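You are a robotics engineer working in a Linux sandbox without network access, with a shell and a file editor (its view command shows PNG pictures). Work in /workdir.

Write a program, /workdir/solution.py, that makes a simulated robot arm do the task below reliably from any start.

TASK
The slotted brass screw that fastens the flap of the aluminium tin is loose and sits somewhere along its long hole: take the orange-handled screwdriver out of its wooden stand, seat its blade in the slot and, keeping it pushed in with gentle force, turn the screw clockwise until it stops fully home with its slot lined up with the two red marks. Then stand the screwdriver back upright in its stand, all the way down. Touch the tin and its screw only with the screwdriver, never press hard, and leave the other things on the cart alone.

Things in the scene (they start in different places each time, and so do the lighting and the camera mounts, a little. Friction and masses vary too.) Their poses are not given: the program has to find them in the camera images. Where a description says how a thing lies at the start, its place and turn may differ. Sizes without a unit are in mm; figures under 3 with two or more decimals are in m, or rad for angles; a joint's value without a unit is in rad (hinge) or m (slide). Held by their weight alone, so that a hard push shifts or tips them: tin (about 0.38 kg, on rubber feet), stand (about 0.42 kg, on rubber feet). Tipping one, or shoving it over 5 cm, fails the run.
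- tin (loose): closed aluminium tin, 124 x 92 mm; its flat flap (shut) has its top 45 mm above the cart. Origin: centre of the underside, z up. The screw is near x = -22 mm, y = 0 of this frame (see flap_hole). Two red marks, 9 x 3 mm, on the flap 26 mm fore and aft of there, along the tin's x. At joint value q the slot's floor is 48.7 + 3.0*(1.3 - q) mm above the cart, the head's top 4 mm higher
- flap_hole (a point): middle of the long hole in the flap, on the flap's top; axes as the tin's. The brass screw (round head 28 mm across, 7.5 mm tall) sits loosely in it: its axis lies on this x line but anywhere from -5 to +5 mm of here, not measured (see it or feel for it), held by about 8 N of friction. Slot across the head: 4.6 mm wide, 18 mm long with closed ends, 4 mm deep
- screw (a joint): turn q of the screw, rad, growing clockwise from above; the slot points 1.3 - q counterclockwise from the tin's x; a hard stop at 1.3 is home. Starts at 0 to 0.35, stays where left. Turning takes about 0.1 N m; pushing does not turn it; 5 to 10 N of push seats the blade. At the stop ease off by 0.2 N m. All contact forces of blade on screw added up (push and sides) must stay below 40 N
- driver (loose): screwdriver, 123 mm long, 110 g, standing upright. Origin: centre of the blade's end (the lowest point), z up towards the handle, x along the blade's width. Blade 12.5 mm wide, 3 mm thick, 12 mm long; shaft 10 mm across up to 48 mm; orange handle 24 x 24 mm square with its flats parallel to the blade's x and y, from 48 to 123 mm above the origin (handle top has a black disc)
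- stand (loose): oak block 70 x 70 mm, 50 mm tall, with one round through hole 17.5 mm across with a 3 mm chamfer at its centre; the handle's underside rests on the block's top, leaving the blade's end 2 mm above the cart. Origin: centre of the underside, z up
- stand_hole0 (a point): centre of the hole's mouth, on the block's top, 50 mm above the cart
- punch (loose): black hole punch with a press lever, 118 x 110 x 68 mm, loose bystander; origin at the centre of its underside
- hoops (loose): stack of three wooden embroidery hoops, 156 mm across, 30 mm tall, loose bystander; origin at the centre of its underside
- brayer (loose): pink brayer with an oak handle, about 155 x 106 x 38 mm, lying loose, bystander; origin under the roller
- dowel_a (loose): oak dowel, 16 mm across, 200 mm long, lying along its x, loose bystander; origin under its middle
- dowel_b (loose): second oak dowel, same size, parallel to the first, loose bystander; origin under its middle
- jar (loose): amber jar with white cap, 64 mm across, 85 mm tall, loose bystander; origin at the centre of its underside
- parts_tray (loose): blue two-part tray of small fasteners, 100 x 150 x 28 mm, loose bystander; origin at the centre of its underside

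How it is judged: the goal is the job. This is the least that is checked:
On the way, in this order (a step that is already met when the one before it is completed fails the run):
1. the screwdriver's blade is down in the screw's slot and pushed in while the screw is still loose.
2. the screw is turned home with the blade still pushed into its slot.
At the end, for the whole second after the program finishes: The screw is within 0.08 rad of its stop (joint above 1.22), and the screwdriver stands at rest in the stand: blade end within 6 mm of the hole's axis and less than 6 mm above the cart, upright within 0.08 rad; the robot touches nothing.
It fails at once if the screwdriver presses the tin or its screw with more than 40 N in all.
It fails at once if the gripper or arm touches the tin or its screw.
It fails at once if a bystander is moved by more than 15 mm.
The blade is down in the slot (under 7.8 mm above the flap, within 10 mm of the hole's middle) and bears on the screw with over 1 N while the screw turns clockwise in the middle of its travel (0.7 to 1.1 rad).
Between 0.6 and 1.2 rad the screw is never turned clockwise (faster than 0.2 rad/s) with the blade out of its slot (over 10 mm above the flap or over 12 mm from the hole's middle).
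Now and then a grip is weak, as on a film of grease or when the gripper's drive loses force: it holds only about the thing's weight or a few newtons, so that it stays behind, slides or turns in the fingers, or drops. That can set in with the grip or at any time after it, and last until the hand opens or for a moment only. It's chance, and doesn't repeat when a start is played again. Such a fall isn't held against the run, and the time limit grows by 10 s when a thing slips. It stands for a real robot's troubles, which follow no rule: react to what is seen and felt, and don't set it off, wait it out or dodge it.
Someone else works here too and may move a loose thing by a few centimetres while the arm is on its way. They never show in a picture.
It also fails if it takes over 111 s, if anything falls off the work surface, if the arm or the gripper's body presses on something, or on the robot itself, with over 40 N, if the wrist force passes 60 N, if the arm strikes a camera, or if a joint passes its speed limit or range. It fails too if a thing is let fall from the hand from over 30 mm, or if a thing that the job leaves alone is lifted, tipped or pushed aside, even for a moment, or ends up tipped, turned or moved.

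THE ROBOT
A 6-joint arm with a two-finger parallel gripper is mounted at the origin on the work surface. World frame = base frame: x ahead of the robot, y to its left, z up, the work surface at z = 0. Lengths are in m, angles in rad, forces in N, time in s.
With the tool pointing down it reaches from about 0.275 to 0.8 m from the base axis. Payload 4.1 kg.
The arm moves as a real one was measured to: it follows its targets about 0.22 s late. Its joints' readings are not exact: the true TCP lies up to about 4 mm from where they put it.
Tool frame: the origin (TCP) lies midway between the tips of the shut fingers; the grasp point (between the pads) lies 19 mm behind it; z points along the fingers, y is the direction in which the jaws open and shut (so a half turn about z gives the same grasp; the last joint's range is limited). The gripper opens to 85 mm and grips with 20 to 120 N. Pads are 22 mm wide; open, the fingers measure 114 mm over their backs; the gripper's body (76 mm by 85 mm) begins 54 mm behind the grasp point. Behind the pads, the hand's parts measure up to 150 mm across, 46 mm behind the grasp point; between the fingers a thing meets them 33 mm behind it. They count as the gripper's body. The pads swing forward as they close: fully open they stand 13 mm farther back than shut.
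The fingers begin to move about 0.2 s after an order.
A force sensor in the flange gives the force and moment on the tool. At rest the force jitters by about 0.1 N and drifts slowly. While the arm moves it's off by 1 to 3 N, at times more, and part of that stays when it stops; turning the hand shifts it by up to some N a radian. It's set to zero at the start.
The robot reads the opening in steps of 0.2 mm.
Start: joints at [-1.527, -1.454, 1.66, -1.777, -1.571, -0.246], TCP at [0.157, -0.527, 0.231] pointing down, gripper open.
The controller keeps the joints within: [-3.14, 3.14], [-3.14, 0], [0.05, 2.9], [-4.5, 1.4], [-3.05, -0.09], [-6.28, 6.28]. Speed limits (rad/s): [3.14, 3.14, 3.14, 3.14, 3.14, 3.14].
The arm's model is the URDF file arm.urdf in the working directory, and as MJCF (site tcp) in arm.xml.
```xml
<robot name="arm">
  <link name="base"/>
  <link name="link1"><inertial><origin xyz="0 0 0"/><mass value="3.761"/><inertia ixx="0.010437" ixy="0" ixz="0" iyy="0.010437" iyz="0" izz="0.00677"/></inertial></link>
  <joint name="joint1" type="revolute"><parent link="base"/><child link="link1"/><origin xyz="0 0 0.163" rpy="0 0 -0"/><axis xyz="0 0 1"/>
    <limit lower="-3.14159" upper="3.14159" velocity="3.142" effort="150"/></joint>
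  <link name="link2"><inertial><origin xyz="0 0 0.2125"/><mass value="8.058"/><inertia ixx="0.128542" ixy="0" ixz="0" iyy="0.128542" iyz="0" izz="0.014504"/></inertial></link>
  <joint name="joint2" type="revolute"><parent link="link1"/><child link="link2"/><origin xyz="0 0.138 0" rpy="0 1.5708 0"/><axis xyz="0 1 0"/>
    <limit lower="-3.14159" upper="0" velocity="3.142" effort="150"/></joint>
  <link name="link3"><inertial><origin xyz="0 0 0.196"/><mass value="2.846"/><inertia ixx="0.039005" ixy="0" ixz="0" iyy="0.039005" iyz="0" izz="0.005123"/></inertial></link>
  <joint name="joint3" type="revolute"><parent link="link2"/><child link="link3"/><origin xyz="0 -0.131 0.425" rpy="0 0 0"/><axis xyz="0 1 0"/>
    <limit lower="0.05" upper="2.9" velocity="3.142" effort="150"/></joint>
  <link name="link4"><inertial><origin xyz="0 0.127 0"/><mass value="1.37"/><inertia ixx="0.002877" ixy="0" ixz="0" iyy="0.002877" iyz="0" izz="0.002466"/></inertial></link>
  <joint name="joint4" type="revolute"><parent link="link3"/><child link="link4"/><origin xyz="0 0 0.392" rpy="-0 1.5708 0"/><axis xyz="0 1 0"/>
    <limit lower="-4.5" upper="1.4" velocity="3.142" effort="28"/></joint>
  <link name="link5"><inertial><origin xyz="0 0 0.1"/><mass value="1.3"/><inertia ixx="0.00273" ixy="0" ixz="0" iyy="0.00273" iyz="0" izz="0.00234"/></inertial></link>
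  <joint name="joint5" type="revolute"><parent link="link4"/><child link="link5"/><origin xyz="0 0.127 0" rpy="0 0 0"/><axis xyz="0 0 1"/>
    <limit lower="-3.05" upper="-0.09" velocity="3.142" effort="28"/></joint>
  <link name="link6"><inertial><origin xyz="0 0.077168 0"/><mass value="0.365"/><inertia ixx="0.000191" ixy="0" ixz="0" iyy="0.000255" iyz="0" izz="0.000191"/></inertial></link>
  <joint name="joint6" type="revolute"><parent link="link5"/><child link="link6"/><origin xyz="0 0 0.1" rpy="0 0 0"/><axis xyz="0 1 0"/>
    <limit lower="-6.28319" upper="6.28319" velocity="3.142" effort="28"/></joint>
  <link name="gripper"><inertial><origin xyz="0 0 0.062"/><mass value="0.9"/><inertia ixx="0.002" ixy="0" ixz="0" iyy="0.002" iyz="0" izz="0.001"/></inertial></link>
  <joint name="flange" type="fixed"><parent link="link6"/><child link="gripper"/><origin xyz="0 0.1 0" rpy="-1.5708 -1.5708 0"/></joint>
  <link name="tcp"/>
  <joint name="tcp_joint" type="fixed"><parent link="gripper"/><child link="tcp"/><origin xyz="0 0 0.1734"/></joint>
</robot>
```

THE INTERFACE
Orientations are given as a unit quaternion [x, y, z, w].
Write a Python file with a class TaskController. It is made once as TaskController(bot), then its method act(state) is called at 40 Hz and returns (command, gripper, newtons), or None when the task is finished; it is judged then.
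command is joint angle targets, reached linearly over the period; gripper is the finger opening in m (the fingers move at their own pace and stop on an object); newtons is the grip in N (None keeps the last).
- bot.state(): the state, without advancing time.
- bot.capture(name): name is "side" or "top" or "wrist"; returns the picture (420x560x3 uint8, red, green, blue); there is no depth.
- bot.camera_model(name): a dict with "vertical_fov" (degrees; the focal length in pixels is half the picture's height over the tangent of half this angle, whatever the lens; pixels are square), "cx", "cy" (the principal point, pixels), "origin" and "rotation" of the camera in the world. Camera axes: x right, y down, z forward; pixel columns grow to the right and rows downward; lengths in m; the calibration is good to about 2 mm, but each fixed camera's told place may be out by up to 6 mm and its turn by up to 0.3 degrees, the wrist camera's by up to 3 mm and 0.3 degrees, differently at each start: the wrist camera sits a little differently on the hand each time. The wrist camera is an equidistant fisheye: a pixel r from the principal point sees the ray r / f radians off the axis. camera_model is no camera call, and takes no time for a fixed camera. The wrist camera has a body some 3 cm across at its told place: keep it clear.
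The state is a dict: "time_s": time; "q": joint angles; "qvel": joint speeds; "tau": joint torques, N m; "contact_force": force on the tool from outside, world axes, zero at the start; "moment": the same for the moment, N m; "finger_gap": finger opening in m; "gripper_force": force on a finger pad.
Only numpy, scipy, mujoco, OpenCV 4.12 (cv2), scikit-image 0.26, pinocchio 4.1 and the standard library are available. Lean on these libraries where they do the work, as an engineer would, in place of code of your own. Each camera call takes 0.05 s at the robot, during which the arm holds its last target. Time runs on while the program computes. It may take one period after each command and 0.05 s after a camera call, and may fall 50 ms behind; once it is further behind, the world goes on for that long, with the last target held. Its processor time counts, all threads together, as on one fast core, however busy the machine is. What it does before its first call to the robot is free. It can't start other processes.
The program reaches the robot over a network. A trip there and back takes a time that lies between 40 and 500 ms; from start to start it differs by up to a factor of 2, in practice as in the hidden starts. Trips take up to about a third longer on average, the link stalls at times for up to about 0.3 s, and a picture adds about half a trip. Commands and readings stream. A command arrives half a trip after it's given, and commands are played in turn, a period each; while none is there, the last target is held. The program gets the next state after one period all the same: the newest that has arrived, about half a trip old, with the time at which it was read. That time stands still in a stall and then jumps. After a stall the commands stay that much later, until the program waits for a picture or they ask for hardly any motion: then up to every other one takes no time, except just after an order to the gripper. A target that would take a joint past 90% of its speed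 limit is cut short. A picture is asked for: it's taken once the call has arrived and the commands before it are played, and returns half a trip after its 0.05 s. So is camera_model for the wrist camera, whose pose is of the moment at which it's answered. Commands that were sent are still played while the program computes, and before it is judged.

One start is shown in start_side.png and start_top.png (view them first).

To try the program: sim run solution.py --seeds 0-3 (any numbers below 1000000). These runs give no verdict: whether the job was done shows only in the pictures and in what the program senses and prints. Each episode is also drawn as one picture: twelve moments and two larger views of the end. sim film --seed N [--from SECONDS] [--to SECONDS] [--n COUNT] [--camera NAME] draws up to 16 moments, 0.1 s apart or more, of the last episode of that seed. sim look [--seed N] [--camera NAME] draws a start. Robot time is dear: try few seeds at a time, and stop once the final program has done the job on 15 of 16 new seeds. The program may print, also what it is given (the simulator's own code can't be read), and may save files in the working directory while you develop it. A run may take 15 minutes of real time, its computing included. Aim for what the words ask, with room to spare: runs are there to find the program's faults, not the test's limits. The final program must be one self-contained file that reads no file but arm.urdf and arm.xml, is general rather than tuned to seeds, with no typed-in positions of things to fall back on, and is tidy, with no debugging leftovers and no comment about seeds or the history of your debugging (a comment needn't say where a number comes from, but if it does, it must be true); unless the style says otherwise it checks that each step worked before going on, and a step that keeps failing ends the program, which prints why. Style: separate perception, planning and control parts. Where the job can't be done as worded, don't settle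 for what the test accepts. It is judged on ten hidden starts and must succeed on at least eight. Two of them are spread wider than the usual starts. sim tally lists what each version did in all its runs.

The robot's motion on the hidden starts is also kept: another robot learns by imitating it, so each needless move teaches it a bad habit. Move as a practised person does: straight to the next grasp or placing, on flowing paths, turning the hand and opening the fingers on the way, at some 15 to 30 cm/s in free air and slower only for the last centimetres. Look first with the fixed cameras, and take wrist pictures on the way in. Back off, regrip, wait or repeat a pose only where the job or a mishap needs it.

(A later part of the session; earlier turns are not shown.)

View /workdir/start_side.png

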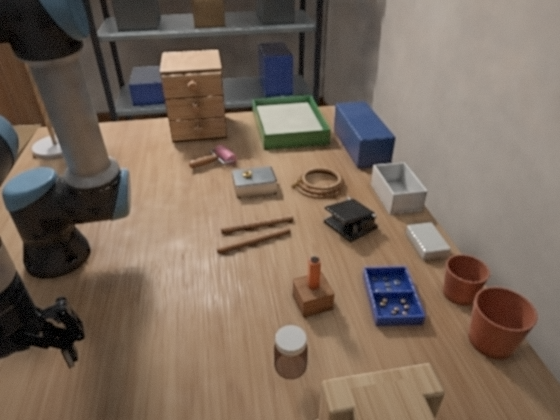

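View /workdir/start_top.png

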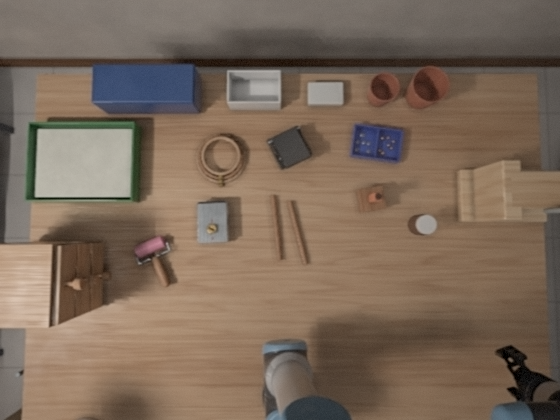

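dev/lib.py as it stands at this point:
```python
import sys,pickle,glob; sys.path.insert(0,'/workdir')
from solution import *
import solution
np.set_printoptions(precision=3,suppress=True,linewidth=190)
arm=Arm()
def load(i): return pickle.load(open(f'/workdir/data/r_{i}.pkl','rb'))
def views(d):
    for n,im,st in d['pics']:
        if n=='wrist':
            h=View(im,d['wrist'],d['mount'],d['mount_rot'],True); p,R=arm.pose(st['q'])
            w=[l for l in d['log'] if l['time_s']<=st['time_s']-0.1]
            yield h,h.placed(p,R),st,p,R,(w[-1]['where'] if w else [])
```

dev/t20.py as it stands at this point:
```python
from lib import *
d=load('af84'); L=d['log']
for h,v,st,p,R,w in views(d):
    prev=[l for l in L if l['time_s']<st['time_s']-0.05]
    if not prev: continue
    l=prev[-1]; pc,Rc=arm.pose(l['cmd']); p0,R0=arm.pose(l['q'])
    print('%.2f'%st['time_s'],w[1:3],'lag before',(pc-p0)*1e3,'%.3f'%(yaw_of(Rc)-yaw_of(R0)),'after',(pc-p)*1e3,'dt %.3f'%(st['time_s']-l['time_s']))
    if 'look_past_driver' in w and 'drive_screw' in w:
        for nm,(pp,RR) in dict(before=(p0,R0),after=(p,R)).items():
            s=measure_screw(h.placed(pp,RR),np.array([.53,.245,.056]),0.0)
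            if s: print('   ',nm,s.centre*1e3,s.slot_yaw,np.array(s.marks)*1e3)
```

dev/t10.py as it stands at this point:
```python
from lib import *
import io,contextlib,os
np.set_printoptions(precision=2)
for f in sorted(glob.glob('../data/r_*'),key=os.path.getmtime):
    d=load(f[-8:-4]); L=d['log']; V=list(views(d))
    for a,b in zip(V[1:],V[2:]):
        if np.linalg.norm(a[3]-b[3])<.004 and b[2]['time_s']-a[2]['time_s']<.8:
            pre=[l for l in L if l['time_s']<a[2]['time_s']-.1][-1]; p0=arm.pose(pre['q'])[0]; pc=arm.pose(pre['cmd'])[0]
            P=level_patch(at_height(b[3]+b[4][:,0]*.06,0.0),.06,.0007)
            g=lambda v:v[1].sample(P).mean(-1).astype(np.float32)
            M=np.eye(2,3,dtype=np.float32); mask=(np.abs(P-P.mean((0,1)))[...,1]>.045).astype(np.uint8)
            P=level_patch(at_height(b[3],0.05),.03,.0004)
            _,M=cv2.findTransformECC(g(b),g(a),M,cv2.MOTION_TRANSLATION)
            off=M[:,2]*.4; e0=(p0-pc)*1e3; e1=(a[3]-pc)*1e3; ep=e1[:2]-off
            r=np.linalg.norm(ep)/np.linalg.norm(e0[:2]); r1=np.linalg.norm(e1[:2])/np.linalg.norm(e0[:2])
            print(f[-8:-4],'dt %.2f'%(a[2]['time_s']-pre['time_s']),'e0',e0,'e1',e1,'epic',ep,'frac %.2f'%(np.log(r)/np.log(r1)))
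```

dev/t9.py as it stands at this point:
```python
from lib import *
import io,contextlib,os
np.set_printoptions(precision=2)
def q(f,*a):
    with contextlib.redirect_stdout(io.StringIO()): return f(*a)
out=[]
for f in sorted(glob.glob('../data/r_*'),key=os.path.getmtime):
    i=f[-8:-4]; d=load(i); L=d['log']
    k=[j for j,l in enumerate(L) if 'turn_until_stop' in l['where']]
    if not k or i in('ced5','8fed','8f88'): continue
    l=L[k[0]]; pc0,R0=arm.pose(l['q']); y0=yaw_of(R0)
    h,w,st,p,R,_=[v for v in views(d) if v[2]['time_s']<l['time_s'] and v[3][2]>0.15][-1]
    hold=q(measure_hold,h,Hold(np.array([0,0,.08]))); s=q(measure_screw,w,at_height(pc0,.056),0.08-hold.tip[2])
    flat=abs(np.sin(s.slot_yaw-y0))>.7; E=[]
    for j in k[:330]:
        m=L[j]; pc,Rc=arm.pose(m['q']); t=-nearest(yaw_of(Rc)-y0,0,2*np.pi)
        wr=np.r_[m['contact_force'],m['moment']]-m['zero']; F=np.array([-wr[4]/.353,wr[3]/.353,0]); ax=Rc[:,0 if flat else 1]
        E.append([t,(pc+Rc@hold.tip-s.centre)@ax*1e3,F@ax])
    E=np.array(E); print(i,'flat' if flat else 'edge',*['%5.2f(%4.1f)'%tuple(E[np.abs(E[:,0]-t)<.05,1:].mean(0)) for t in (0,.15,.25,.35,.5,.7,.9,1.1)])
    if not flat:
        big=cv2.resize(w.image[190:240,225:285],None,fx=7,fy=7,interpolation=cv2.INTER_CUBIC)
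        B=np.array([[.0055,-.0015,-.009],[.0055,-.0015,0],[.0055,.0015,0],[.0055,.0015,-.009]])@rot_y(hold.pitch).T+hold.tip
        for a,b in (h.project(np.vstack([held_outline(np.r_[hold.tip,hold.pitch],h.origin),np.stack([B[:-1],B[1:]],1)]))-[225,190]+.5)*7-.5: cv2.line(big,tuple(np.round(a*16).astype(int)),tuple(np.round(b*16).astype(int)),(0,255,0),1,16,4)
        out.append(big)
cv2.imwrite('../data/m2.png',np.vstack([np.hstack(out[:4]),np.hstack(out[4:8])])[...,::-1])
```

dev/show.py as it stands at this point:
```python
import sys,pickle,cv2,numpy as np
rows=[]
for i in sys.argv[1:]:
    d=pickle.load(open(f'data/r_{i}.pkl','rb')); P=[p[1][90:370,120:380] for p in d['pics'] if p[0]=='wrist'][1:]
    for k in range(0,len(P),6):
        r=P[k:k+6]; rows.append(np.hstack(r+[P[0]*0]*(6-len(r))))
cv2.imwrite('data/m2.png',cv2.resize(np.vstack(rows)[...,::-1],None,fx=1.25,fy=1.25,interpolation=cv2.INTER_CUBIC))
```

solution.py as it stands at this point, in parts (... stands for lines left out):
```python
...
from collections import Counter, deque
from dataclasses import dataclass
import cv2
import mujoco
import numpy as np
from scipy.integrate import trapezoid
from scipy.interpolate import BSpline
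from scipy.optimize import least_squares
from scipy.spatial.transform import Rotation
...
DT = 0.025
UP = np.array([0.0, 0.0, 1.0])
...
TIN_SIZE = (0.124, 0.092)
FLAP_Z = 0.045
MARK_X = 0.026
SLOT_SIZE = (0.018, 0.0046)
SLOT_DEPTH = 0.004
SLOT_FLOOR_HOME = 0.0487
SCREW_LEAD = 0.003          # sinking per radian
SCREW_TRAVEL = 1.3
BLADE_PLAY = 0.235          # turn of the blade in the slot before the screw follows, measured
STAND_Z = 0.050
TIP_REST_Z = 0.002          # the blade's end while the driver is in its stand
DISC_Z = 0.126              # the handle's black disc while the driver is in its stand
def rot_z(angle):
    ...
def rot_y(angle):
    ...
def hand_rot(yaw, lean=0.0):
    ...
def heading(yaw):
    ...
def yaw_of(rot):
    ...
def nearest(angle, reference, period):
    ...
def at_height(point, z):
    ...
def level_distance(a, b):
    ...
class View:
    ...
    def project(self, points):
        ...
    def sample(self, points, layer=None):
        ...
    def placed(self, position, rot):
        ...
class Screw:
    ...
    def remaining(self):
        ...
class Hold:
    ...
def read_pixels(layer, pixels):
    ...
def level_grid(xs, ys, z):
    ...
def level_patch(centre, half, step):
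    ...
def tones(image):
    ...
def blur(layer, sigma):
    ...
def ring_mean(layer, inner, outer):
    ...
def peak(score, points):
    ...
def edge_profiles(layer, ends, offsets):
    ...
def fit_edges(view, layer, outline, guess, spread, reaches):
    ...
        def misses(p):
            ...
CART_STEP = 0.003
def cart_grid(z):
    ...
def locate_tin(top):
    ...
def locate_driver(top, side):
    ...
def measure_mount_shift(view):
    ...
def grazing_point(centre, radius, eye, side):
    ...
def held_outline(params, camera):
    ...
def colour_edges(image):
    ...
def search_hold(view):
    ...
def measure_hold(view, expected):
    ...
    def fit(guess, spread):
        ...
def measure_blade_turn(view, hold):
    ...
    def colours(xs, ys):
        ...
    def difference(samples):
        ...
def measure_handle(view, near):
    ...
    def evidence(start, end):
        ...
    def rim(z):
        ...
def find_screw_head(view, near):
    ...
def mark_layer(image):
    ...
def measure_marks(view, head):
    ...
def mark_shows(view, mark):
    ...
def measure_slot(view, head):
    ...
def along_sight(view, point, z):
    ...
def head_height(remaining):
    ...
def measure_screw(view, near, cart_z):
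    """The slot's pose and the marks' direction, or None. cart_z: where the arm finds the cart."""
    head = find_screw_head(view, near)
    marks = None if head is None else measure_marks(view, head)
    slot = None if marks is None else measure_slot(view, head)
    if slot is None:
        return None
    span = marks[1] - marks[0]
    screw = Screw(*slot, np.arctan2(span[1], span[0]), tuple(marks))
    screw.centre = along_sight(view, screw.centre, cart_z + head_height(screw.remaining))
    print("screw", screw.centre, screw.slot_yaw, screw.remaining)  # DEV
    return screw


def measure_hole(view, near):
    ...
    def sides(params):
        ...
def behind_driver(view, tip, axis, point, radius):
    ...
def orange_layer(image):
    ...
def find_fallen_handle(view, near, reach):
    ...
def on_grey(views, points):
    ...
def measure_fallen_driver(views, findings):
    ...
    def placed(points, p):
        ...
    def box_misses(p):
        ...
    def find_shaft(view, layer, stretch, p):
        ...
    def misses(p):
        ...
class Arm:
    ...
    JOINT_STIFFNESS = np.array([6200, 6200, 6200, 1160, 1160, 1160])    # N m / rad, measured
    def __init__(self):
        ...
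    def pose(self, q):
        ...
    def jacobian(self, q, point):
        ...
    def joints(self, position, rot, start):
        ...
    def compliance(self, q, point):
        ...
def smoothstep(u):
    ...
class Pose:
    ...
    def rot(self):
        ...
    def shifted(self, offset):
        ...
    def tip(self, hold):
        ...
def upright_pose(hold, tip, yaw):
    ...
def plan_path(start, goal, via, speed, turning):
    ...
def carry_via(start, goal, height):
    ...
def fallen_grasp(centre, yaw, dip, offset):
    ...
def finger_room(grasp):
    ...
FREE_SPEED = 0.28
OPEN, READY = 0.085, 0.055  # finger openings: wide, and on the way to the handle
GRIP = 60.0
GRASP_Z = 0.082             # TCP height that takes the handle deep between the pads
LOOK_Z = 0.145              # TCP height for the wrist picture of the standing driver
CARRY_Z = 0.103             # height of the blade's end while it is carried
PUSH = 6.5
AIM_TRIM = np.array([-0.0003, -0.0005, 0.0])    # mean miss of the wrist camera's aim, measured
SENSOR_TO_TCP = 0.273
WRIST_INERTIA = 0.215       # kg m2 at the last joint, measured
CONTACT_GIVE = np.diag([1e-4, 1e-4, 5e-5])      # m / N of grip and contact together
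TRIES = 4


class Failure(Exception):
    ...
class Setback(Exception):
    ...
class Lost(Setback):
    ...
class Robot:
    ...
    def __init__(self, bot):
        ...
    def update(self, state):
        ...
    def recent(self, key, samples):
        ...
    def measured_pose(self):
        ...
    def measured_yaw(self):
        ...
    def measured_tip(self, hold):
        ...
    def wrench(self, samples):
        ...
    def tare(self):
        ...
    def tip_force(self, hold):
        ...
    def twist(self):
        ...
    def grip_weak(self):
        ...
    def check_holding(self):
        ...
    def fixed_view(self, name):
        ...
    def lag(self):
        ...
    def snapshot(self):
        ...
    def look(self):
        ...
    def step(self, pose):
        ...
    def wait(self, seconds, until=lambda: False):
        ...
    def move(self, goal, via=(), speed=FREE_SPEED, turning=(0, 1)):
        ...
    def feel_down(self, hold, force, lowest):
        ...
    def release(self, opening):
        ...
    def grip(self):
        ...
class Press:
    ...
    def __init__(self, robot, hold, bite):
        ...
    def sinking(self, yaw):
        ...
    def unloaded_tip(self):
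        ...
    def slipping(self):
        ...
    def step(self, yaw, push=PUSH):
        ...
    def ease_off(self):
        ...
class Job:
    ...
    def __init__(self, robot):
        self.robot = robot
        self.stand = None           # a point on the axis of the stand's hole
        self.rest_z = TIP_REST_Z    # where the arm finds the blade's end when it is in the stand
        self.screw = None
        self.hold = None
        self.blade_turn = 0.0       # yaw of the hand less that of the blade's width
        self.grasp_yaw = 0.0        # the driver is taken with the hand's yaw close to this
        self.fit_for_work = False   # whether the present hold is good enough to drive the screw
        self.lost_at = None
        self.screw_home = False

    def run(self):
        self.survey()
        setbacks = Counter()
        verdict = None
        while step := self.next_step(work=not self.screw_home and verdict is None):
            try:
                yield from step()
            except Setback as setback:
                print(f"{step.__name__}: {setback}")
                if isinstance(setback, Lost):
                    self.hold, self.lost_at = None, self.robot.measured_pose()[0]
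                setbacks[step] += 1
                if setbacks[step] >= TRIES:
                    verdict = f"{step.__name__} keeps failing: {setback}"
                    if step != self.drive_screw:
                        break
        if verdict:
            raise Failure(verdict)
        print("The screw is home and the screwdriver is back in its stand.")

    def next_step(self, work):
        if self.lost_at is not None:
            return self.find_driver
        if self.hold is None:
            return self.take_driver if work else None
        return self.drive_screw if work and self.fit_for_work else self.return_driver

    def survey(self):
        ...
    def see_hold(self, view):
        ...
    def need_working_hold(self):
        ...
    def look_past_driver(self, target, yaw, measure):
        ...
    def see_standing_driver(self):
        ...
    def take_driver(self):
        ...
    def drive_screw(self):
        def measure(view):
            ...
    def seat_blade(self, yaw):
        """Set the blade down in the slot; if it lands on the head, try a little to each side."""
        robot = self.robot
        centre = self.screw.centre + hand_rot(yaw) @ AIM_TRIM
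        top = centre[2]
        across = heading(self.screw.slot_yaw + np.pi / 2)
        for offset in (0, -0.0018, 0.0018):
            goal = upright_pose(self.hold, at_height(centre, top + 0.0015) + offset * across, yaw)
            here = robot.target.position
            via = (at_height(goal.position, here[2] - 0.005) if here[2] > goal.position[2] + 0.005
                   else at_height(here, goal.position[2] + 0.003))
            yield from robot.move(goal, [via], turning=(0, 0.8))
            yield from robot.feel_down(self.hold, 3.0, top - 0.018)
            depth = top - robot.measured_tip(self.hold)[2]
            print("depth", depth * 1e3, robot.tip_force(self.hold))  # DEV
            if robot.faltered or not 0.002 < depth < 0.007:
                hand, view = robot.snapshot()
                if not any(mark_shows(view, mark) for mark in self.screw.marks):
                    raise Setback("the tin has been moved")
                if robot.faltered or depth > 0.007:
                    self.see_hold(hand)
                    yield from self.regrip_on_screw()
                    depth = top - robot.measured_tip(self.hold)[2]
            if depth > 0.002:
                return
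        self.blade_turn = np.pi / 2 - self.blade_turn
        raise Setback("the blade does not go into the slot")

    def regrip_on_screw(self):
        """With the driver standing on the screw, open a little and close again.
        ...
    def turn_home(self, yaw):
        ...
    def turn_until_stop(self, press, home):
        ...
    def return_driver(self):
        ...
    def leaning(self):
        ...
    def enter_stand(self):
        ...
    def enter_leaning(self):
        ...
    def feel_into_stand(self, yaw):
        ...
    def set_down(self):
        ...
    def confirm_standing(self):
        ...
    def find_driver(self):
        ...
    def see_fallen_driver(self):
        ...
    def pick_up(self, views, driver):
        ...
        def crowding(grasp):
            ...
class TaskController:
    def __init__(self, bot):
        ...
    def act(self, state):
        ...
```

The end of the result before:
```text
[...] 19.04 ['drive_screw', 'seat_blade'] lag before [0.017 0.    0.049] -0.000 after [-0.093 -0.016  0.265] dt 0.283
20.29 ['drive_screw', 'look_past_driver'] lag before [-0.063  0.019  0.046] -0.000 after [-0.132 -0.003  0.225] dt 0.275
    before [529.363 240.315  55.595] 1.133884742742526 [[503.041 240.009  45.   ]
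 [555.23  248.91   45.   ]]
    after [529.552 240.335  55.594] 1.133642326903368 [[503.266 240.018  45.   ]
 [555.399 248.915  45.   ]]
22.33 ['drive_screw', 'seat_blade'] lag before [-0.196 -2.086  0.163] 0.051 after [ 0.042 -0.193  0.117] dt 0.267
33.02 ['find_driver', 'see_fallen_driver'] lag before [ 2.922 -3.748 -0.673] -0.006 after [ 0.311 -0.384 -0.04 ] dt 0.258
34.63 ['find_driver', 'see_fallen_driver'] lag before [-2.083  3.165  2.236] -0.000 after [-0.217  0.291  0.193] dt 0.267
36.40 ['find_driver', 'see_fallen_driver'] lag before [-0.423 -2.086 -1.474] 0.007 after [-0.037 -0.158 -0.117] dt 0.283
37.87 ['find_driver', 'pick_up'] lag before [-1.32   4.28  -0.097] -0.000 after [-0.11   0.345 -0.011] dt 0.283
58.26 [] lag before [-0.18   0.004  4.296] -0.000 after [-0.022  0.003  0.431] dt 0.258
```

```bash
cd /workdir/dev && cat > t20.py <<'E'
from lib import *
import io,contextlib
def q(f,*a):
    with contextlib.redirect_stdout(io.StringIO()): return f(*a)
d=load('af84'); L=d['log']
for h,v,st,p,R,w in views(d):
    prev=[l for l in L if l['time_s']<st['time_s']-0.05]
    if not prev or not 8<st['time_s']<23: continue
    l=prev[-1]; pc,Rc=arm.pose(l['cmd']); p0,R0=arm.pose(l['q'])
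    print('%.2f'%st['time_s'],'lag before',(pc-p0)*1e3,'%.3f'%(yaw_of(Rc)-yaw_of(R0)),'after',(pc-p)*1e3,'dt %.3f'%(st['time_s']-l['time_s']), 'tcp',p*1e3,yaw_of(R))
    for nm,(pp,RR) in dict(before=(p0,R0),after=(p,R)).items():
        vv=h.placed(pp,RR)
        s=q(measure_screw,vv,np.array([.53,.245,.056]),-0.0008)
        if s: print('   ',nm,s.centre*1e3,'%.3f'%s.slot_yaw,np.array(s.marks).ravel()*1e3)
    hd=q(measure_hold,h,Hold(np.array([0,0,.08]))); print('    hold',hd.tip*1e3,hd.pitch)
print(d['mount']*1e3)
for l in L:
    if 22.3<l['time_s']<26 and int(l['time_s']*40)%6==0:
        p,R=arm.pose(l['q']); w=np.r_[l['contact_force'],l['moment']]-l['zero']; print('%.2f'%l['time_s'],p*1e3,'%.3f'%yaw_of(R),np.array([-w[4]/.353,w[3]/.353,w[2]]))
E
python3 t20.py
```

```text
9.18 lag before [-1.178  4.095 -1.204] 0.008 after [-0.038  0.41  -0.01 ] dt 0.267 tcp [513.561 217.968 158.816] 1.2828877681388486
    before [531.017 242.84   55.617] 1.404 [504.512 235.874  45.    556.468 244.557  45.   ]
    after [529.81  246.894  55.618] 1.412 [503.472 239.734  45.    555.123 248.758  45.   ]
    hold [-0.215 -0.33  80.852] 0.002078488821311466
11.27 lag before [-0.028 -0.009  0.103] -0.000 after [0.073 0.23  0.92 ] dt 0.283 tcp [529.882 245.99  135.034] 1.4103648782980123
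    hold [-0.667 -0.426 81.139] 0.00024778250311247106
12.57 lag before [ 0.005 -0.022  0.061] -0.000 after [-0.07  -0.051  0.283] dt 0.292 tcp [531.801 245.984 136.054] 1.4105683987851059
    hold [-0.549 -0.432 81.022] 0.0006346735530541695
13.84 lag before [-0.046 -0.007  0.051] -0.000 after [-0.116 -0.046  0.306] dt 0.267 tcp [528.294 246.553 136.087] 1.4105563955762457
    hold [-0.551 -0.418 80.967] 0.000361976590505865
15.90 lag before [-1.97   0.295  0.158] -0.051 after [-0.116  0.037  0.111] dt 0.275 tcp [502.935 250.134 158.302] -0.15533713955100112
    before [531.698 246.175  55.527] 1.417 [505.839 239.518  45.    557.203 250.376  45.   ]
    after [529.634 245.2    55.528] 1.371 [503.491 239.742  45.    555.31  248.217  45.   ]
    hold [-0.17  -0.197 80.615] 0.0005623058718671988
17.78 lag before [-0.007  0.008  0.058] -0.000 after [-0.118 -0.019  0.283] dt 0.267 tcp [530.208 245.709 136.162] -0.1907003277678994
    before [528.301 240.069  53.599] -2.406 [503.027 239.868  45.    555.248 248.772  45.   ]
    after [528.537 240.077  53.59 ] -2.409 [503.315 239.863  45.    555.48  248.776  45.   ]
    hold [-0.876 -0.531 80.998] -0.0022847385474245216
19.04 lag before [0.017 0.    0.049] -0.000 after [-0.093 -0.016  0.265] dt 0.283 tcp [531.95  245.364 136.166] -0.19070034431584368
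    before [529.612 240.392  52.59 ] -2.741 [502.98  239.822  45.    555.172 248.818  45.   ]
    hold [-0.958 -0.617 81.155] -0.0017847779941557802
20.29 lag before [-0.063  0.019  0.046] -0.000 after [-0.132 -0.003  0.225] dt 0.275 tcp [528.454 246.034 136.19 ] -0.19072433226880706
    before [529.078 240.418  54.795] 1.134 [503.041 240.009  45.    555.23  248.91   45.   ]
    after [529.269 240.439  54.794] 1.134 [503.266 240.018  45.    555.399 248.915  45.   ]
    hold [-0.865 -0.471 80.872] -0.003043690005217571
22.33 lag before [-0.196 -2.086  0.163] 0.051 after [ 0.042 -0.193  0.117] dt 0.267 tcp [525.002 218.28  158.207] 1.374723784439807
    before [530.632 244.725  55.574] 1.361 [504.48  240.94   45.    556.65  248.116  45.   ]
    after [529.257 243.045  55.573] 1.407 [503.303 238.068  45.    555.098 247.626  45.   ]
    hold [-0.173 -0.235 80.592] 0.0008650996382617828
[  85.227   18.695 -142.208]
22.36 [524.999 218.232 158.207] 1.376 [-0.027 -0.004 -0.136]
22.51 [524.979 218.102 158.208] 1.379 [-0.013  0.022  0.026]
22.66 [525.024 218.428 158.144] 1.380 [-0.032 -0.071  0.158]
22.81 [525.894 222.909 156.958] 1.384 [-0.072 -0.225  0.692]
22.95 [527.671 232.701 151.748] 1.390 [-0.011  0.09   0.35 ]
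23.10 [528.733 239.96  143.525] 1.394 [ 0.024  0.14  -0.046]
23.26 [529.117 242.535 139.278] 1.396 [-0.02   0.025  0.159]
23.41 [529.247 243.196 138.154] 1.396 [-0.048 -0.008  0.22 ]
23.55 [529.293 243.372 137.8  ] 1.396 [-0.05  -0.007  0.213]
23.70 [529.303 243.419 137.272] 1.396 [-0.006 -0.019  0.549]
23.85 [529.307 243.43  136.598] 1.396 [-0.005 -0.02   0.538]
24.00 [529.307 243.437 135.943] 1.396 [-0.005 -0.034  0.394]
24.15 [529.303 243.433 135.289] 1.396 [ 0.005 -0.026  0.348]
24.31 [529.303 243.436 134.596] 1.396 [ 0.005 -0.024  0.575]
24.45 [529.305 243.437 133.988] 1.396 [-0.    -0.057  0.842]
24.61 [529.303 243.433 133.275] 1.396 [-0.011 -0.053  0.49 ]
24.76 [529.313 243.438 132.646] 1.396 [-0.423 -0.127  2.558]
24.91 [529.431 243.486 132.4  ] 1.396 [-2.597 -0.51   8.81 ]
25.06 [529.436 243.498 132.315] 1.396 [-2.844 -0.677 10.375]
25.21 [529.21  243.428 132.391] 1.396 [-0.892 -0.322  8.181]
25.35 [529.109 243.408 132.421] 1.388 [-0.1   -0.141  7.376]
25.50 [529.074 243.383 132.425] 1.364 [ 0.096 -0.012  7.096]
25.66 [529.058 243.369 132.419] 1.318 [-0.08   0.132  7.257]
25.80 [529.107 243.317 132.426] 1.260 [ 0.6   -0.214  6.692]
25.82 [529.122 243.31  132.427] 1.252 [ 0.73  -0.258  7.093]
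25.82 [529.122 243.31  132.427] 1.252 [ 0.73  -0.258  7.093]
25.82 [529.122 243.31  132.427] 1.252 [ 0.73  -0.258  7.093]
25.82 [529.122 243.31  132.427] 1.252 [ 0.73  -0.258  7.093]
25.82 [529.122 243.31  132.427] 1.252 [ 0.73  -0.258  7.093]
25.82 [529.122 243.31  132.427] 1.252 [ 0.73  -0.258  7.093]
```

```bash
cd /workdir/dev && cat > t21.py <<'E'
from lib import *
import io,contextlib,os
np.set_printoptions(precision=2)
def q(f,*a):
    with contextlib.redirect_stdout(io.StringIO()): return f(*a)
out=[]
for f in sorted(glob.glob('../data/r_*'),key=os.path.getmtime):
    i=f[-8:-4]; d=load(i); L=d['log']
    for h,v,st,p,R,w in views(d):
        if 'drive_screw' not in w or p[2]<0.15 or p[2]>0.17: continue
        near=at_height(p+0.028*R[:,0],.056)
        head=q(find_screw_head,v,near)
        s=q(measure_screw,v,near,0.0)
        if s is None: print(i,'none'); continue
        m=np.array(s.marks); ax=heading(s.marks_yaw); n=np.cross(UP,ax); al=heading(nearest(s.slot_yaw,yaw_of(R),np.pi))
        hd=along_sight(v,head,s.centre[2])
        print(i,'%.1f'%st['time_s'],'off line %.2f'%((s.centre-m[0])@n*np.sign(n@al)*1e3),'slot-head along %.2f across %.2f'%((s.centre-hd)@al*1e3,(s.centre-hd)@np.cross(UP,al)*1e3))
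        P=at_height(s.centre,s.centre[2])+level_patch(np.zeros(3),.02,.00015)@rot_z(s.slot_yaw).T
        im=v.sample(P).copy(); c=im.shape[0]//2
        cv2.rectangle(im,(c-60,c-15),(c+60,c+15),(0,255,0),1); cv2.putText(im,i,(5,20),0,.6,(255,255,255))
        out.append(im)
out=out[-28:]; out+=[out[0]*0]*(-len(out)%7)
cv2.imwrite('../data/m2.png',np.vstack([np.hstack(out[k:k+7]) for k in range(0,len(out),7)])[...,::-1])
E
python3 t21.py
```

View /workdir/data/m2.png

```text
3a22 10.7 off line 0.23 slot-head along -0.13 across -0.74
7e5f 10.2 off line 0.37 slot-head along 0.54 across -0.27
7089 none
7089 12.1 off line 0.37 slot-head along 0.61 across 1.05
e2d8 11.2 off line -0.69 slot-head along -1.59 across -0.52
e2d8 15.3 off line 0.70 slot-head along 1.93 across 0.95
d38e 10.2 off line 0.02 slot-head along 1.28 across 1.33
50cc 17.0 off line 0.70 slot-head along 2.25 across 0.47
7322 11.1 off line 0.16 slot-head along 1.82 across 1.30
7322 15.7 off line 0.22 slot-head along 1.70 across 1.19
8fed 11.9 off line -0.18 slot-head along -0.40 across 1.03
08fc 10.6 off line 0.24 slot-head along -0.51 across 1.23
ddbf 9.4 off line 0.37 slot-head along -0.28 across 0.69
8f88 17.5 off line 0.35 slot-head along -0.27 across 1.06
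3f35 9.0 off line 0.16 slot-head along -0.24 across -1.38
3f35 9.3 off line 0.17 slot-head along -0.99 across -1.61
3f35 29.4 off line 0.19 slot-head along 0.14 across 0.66
1aca 9.2 off line 0.38 slot-head along -0.24 across 1.39
416b 45.1 off line 0.38 slot-head along -3.49 across -1.14
416b 46.2 off line 0.46 slot-head along 0.13 across 1.41
af84 9.2 off line 2.66 slot-head along 3.16 across 0.16
af84 15.9 off line 1.05 slot-head along 2.12 across 1.30
af84 22.3 off line 0.34 slot-head along 0.20 across 1.19
```

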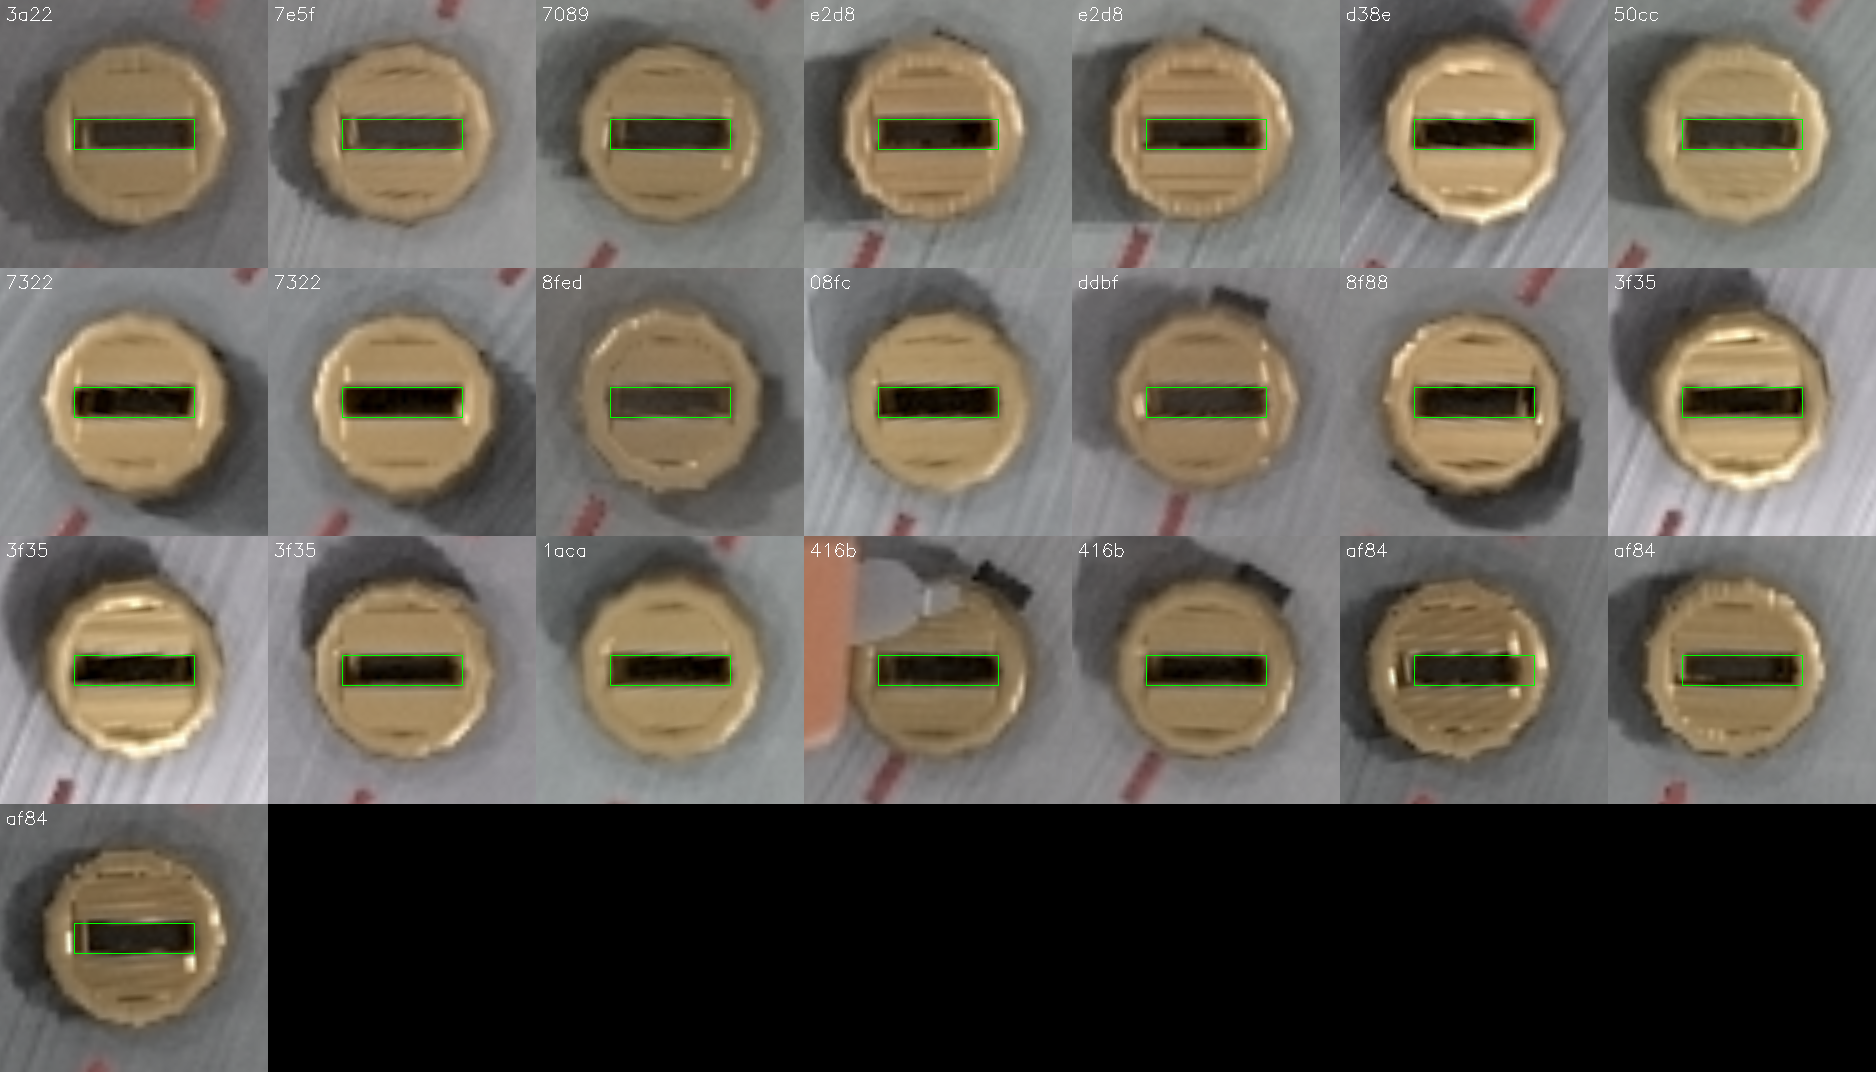

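```bash
cd /workdir && python3 - <<'E'
import re
s=open('solution.py').read()
old=s[s.index('    span = marks[1] - marks[0]\n'):s.index('    print("screw"')]
new='''    marks = tuple(along_sight(view, mark, cart_z + FLAP_Z) for mark in marks)
    span = marks[1] - marks[0]
    screw = Screw(*slot, np.arctan2(span[1], span[0]), marks)
    screw.centre = along_sight(view, screw.centre, cart_z + head_height(screw.remaining))
    if screw.remaining > 0.5:
        # Highlights blur the slot's ends; the axis is where its line crosses that of the marks.
        along, normal = heading(screw.slot_yaw), np.cross(UP, span)
        screw.centre -= along * ((screw.centre - marks[0]) @ normal) / (along @ normal)
'''
s=s.replace(old,new)
s=s.replace('AIM_TRIM = np.array([-0.0003, -0.0005, 0.0])','AIM_TRIM = np.array([0.0, -0.0005, 0.0])')
old=s[s.index("                if robot.faltered or depth > 0.007:\n"):s.index("        raise Setback(\"the blade does not go into the slot\")")]
new='''                if robot.faltered or depth > 0.007:
                    self.see_hold(hand)
                    yield from self.regrip_on_screw()
                yield from robot.feel_down(self.hold, 3.0, top - 0.008)
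                depth = top - robot.measured_tip(self.hold)[2]
            if depth > 0.002:
                return
        self.misses += 1
        if self.misses % 2 == 0:
            self.blade_turn = np.pi / 2 - self.blade_turn
'''
s=s.replace(old,new)
s=s.replace("        self.grasp_yaw = 0.0 ","        self.misses = 0             # times the blade would not go in; two put blade_turn in doubt\n        self.grasp_yaw = 0.0 ")
open('solution.py','w').write(s)
E
cd dev; python3 t21.py | cut -c1-70; cd ..; python3 - <<'E'
import pickle,cv2,numpy as np
rows=[]
for i,n in (('1aca',4),('85e3',None)):
    d=pickle.load(open(f'data/r_{i}.pkl','rb')); P=[p for p in d['pics'] if p[0]=='wrist']
    print([round(p[2]['time_s'],1) for p in P])
    P=[p[1] for p in P]
    rows.append(np.hstack(P[-4:] if n else P[4:8]))
cv2.imwrite('data/m2.png',np.vstack(rows)[...,::-1])
E
```

View /workdir/data/m2.png

```text
3a22 10.7 off line 0.00 slot-head along -0.38 across -0.74
7e5f 10.2 off line -0.00 slot-head along 0.15 across -0.27
7089 none
7089 12.1 off line -0.00 slot-head along 0.18 across 1.05
e2d8 11.2 off line 0.00 slot-head along -0.84 across -0.52
e2d8 15.3 off line 0.00 slot-head along 1.16 across 0.95
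d38e 10.2 off line -0.00 slot-head along 1.26 across 1.33
50cc 17.0 off line 0.00 slot-head along 1.40 across 0.47
7322 11.1 off line -0.00 slot-head along 1.64 across 1.30
7322 15.7 off line 0.00 slot-head along 1.44 across 1.19
8fed 11.9 off line -0.00 slot-head along -0.19 across 1.03
08fc 10.6 off line 0.00 slot-head along -0.76 across 1.23
ddbf 9.4 off line -0.00 slot-head along -0.67 across 0.69
8f88 17.5 off line 0.00 slot-head along -0.68 across 1.06
3f35 9.0 off line 0.00 slot-head along -0.42 across -1.38
3f35 9.3 off line -0.00 slot-head along -1.18 across -1.61
3f35 29.4 off line -0.00 slot-head along -0.07 across 0.66
1aca 9.2 off line -0.00 slot-head along -0.65 across 1.39
416b 45.1 off line 0.00 slot-head along -3.93 across -1.14
416b 46.2 off line -0.00 slot-head along -0.41 across 1.41
af84 9.2 off line -0.00 slot-head along 0.35 across 0.16
af84 15.9 off line -0.00 slot-head along 1.00 across 1.30
af84 22.3 off line -0.00 slot-head along -0.16 across 1.19
[0.4, 4.4, 7.2, 9.2, 18.7, 19.9, 21.4, 23.0, 24.7]
[0.5, 4.3, 7.2, 11.6, 13.9, 15.9, 17.5, 38.8, 41.1, 42.7, 45.4, 48.3, 50.0, 51.6, 53.2, 55.0, 57.8, 60.7, 62.3, 63.9, 65.6, 67.3, 70.1, 72.9, 74.6, 76.2, 77.7, 79.3, 82.1, 84.9, 86.8, 88.3]
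```

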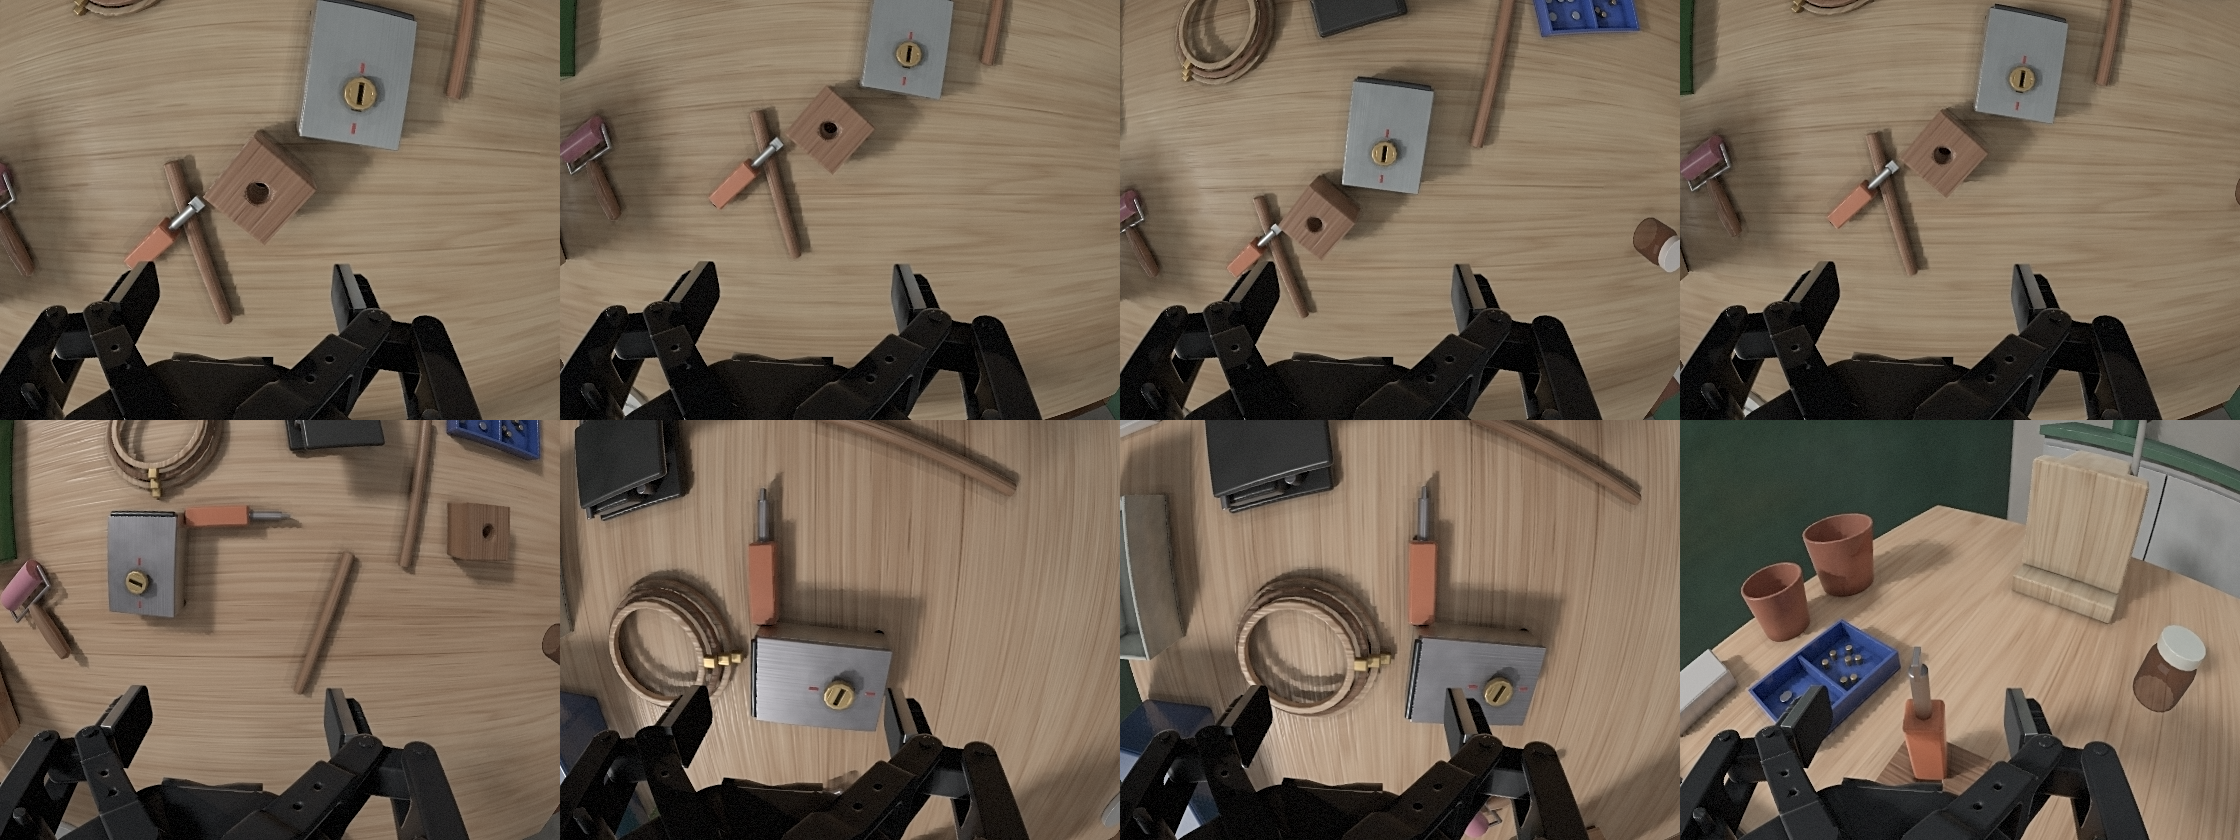

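```bash
cd /workdir/dev && cat > t22.py <<'E'
from lib import *
import io,contextlib,os
def q(f,*a):
    with contextlib.redirect_stdout(io.StringIO()): return f(*a)
for f in sorted(glob.glob('../data/r_*'),key=os.path.getmtime):
    i=f[-8:-4]; d=load(i)
    V=[(v,st,p) for h,v,st,p,R,w in views(d) if ('see_fallen_driver' in w or 'pick_up' in w or (i=='1aca' and not w and st['time_s']>5)) and st['time_s']<45]
    vs,fs=[],[]
    for v,st,p in V:
        far=p[2]>.22
        if not far and not fs: continue
        lay=orange_layer(v.image)
        r=q(find_fallen_handle,v,p+[.02,0,0] if far else fs[0][1],.21 if far else .07)
        print(i,'%.1f'%st['time_s'],'z %.2f'%p[2],'median %.2f'%np.median(lay[:280]), r and (r[1],'%.2f'%np.median(lay[r[0][:,1],r[0][:,0]])), 'max %.2f'%blur(lay,2)[:280].max())
        if r and (far and not fs or not far) and len(fs)<3: vs.append(v); fs.append(r)
    if len(fs)>1: print('   ->',measure_fallen_driver(vs,fs))
E
python3 t22.py | cut -c1-260
```

```text
8fed 24.2 z 0.26 median 0.15 (array([ 0.445, -0.16 ,  0.025]), '0.37') max 0.40
8fed 26.0 z 0.16 median 0.15 (array([ 0.441, -0.167,  0.025]), '0.38') max 0.42
fallen fit [ 0.442 -0.159  0.012  2.072  0.077  0.035  0.011] [ 0.442 -0.159  0.009  2.092 -0.059  0.035  0.011] [-0.673  0.116] 0.8429560840156043 {-1: [17, 19], 1: [5, 6]}
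   -> (array([ 0.444, -0.159,  0.012]), np.float64(5.23407157956167), 0.0)
1aca 21.4 z 0.26 median 0.12 None max 0.42
1aca 23.0 z 0.26 median 0.12 None max 0.44
416b 14.4 z 0.26 median 0.13 (array([ 0.549, -0.139,  0.025]), '0.37') max 0.38
416b 16.1 z 0.16 median 0.12 (array([ 0.548, -0.146,  0.025]), '0.37') max 0.39
416b 17.5 z 0.16 median 0.12 (array([ 0.551, -0.143,  0.025]), '0.36') max 0.38
fallen fit [ 0.548 -0.139  0.009  1.932 -0.029  0.035  0.011] [ 0.548 -0.139  0.008  1.979 -0.037  0.035  0.011] [-0.65  -8.094 -0.571] 0.6964742483262398 {-1: [6, 4, 4], 1: [26, 23, 25]}
   -> (array([ 0.548, -0.139,  0.012]), np.float64(1.9792340980904664), 0.0)
af84 34.6 z 0.26 median 0.14 (array([ 0.544, -0.091,  0.025]), '0.37') max 0.38
af84 36.4 z 0.16 median 0.14 (array([ 0.546, -0.098,  0.025]), '0.35') max 0.42
af84 37.9 z 0.16 median 0.15 (array([ 0.546, -0.092,  0.025]), '0.37') max 0.38
fallen fit [ 0.544 -0.094  0.012  0.333 -0.225  0.035  0.011] [ 0.544 -0.094  0.013  0.326 -0.076  0.035  0.011] [ 0.059  0.642 -0.072] 0.5637529175528755 {-1: [20, 20, 20], 1: [3, 4, 3]}
   -> (array([ 0.544, -0.094,  0.012]), np.float64(3.467709784754653), 0.0)
85e3 13.9 z 0.26 median 0.16 (array([0.612, 0.123, 0.025]), '0.40') max 0.42
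85e3 15.9 z 0.16 median 0.15 (array([0.608, 0.119, 0.025]), '0.39') max 0.44
85e3 17.5 z 0.16 median 0.15 (array([0.614, 0.119, 0.025]), '0.41') max 0.43
85e3 41.1 z 0.17 median 0.15 None max 0.47
85e3 42.7 z 0.26 median 0.15 None max 0.45
fallen fit [ 0.614  0.124  0.014  1.565 -0.015  0.036  0.01 ] [ 0.615  0.124  0.015  1.504 -0.074  0.036  0.01 ] [ 5.579 29.95   0.515] 1.1319751746611821 {-1: [20, 16, 18], 1: [23, 26, 24]}
   -> (array([0.615, 0.124, 0.012]), np.float64(1.5038345549555965), 0.0)
```

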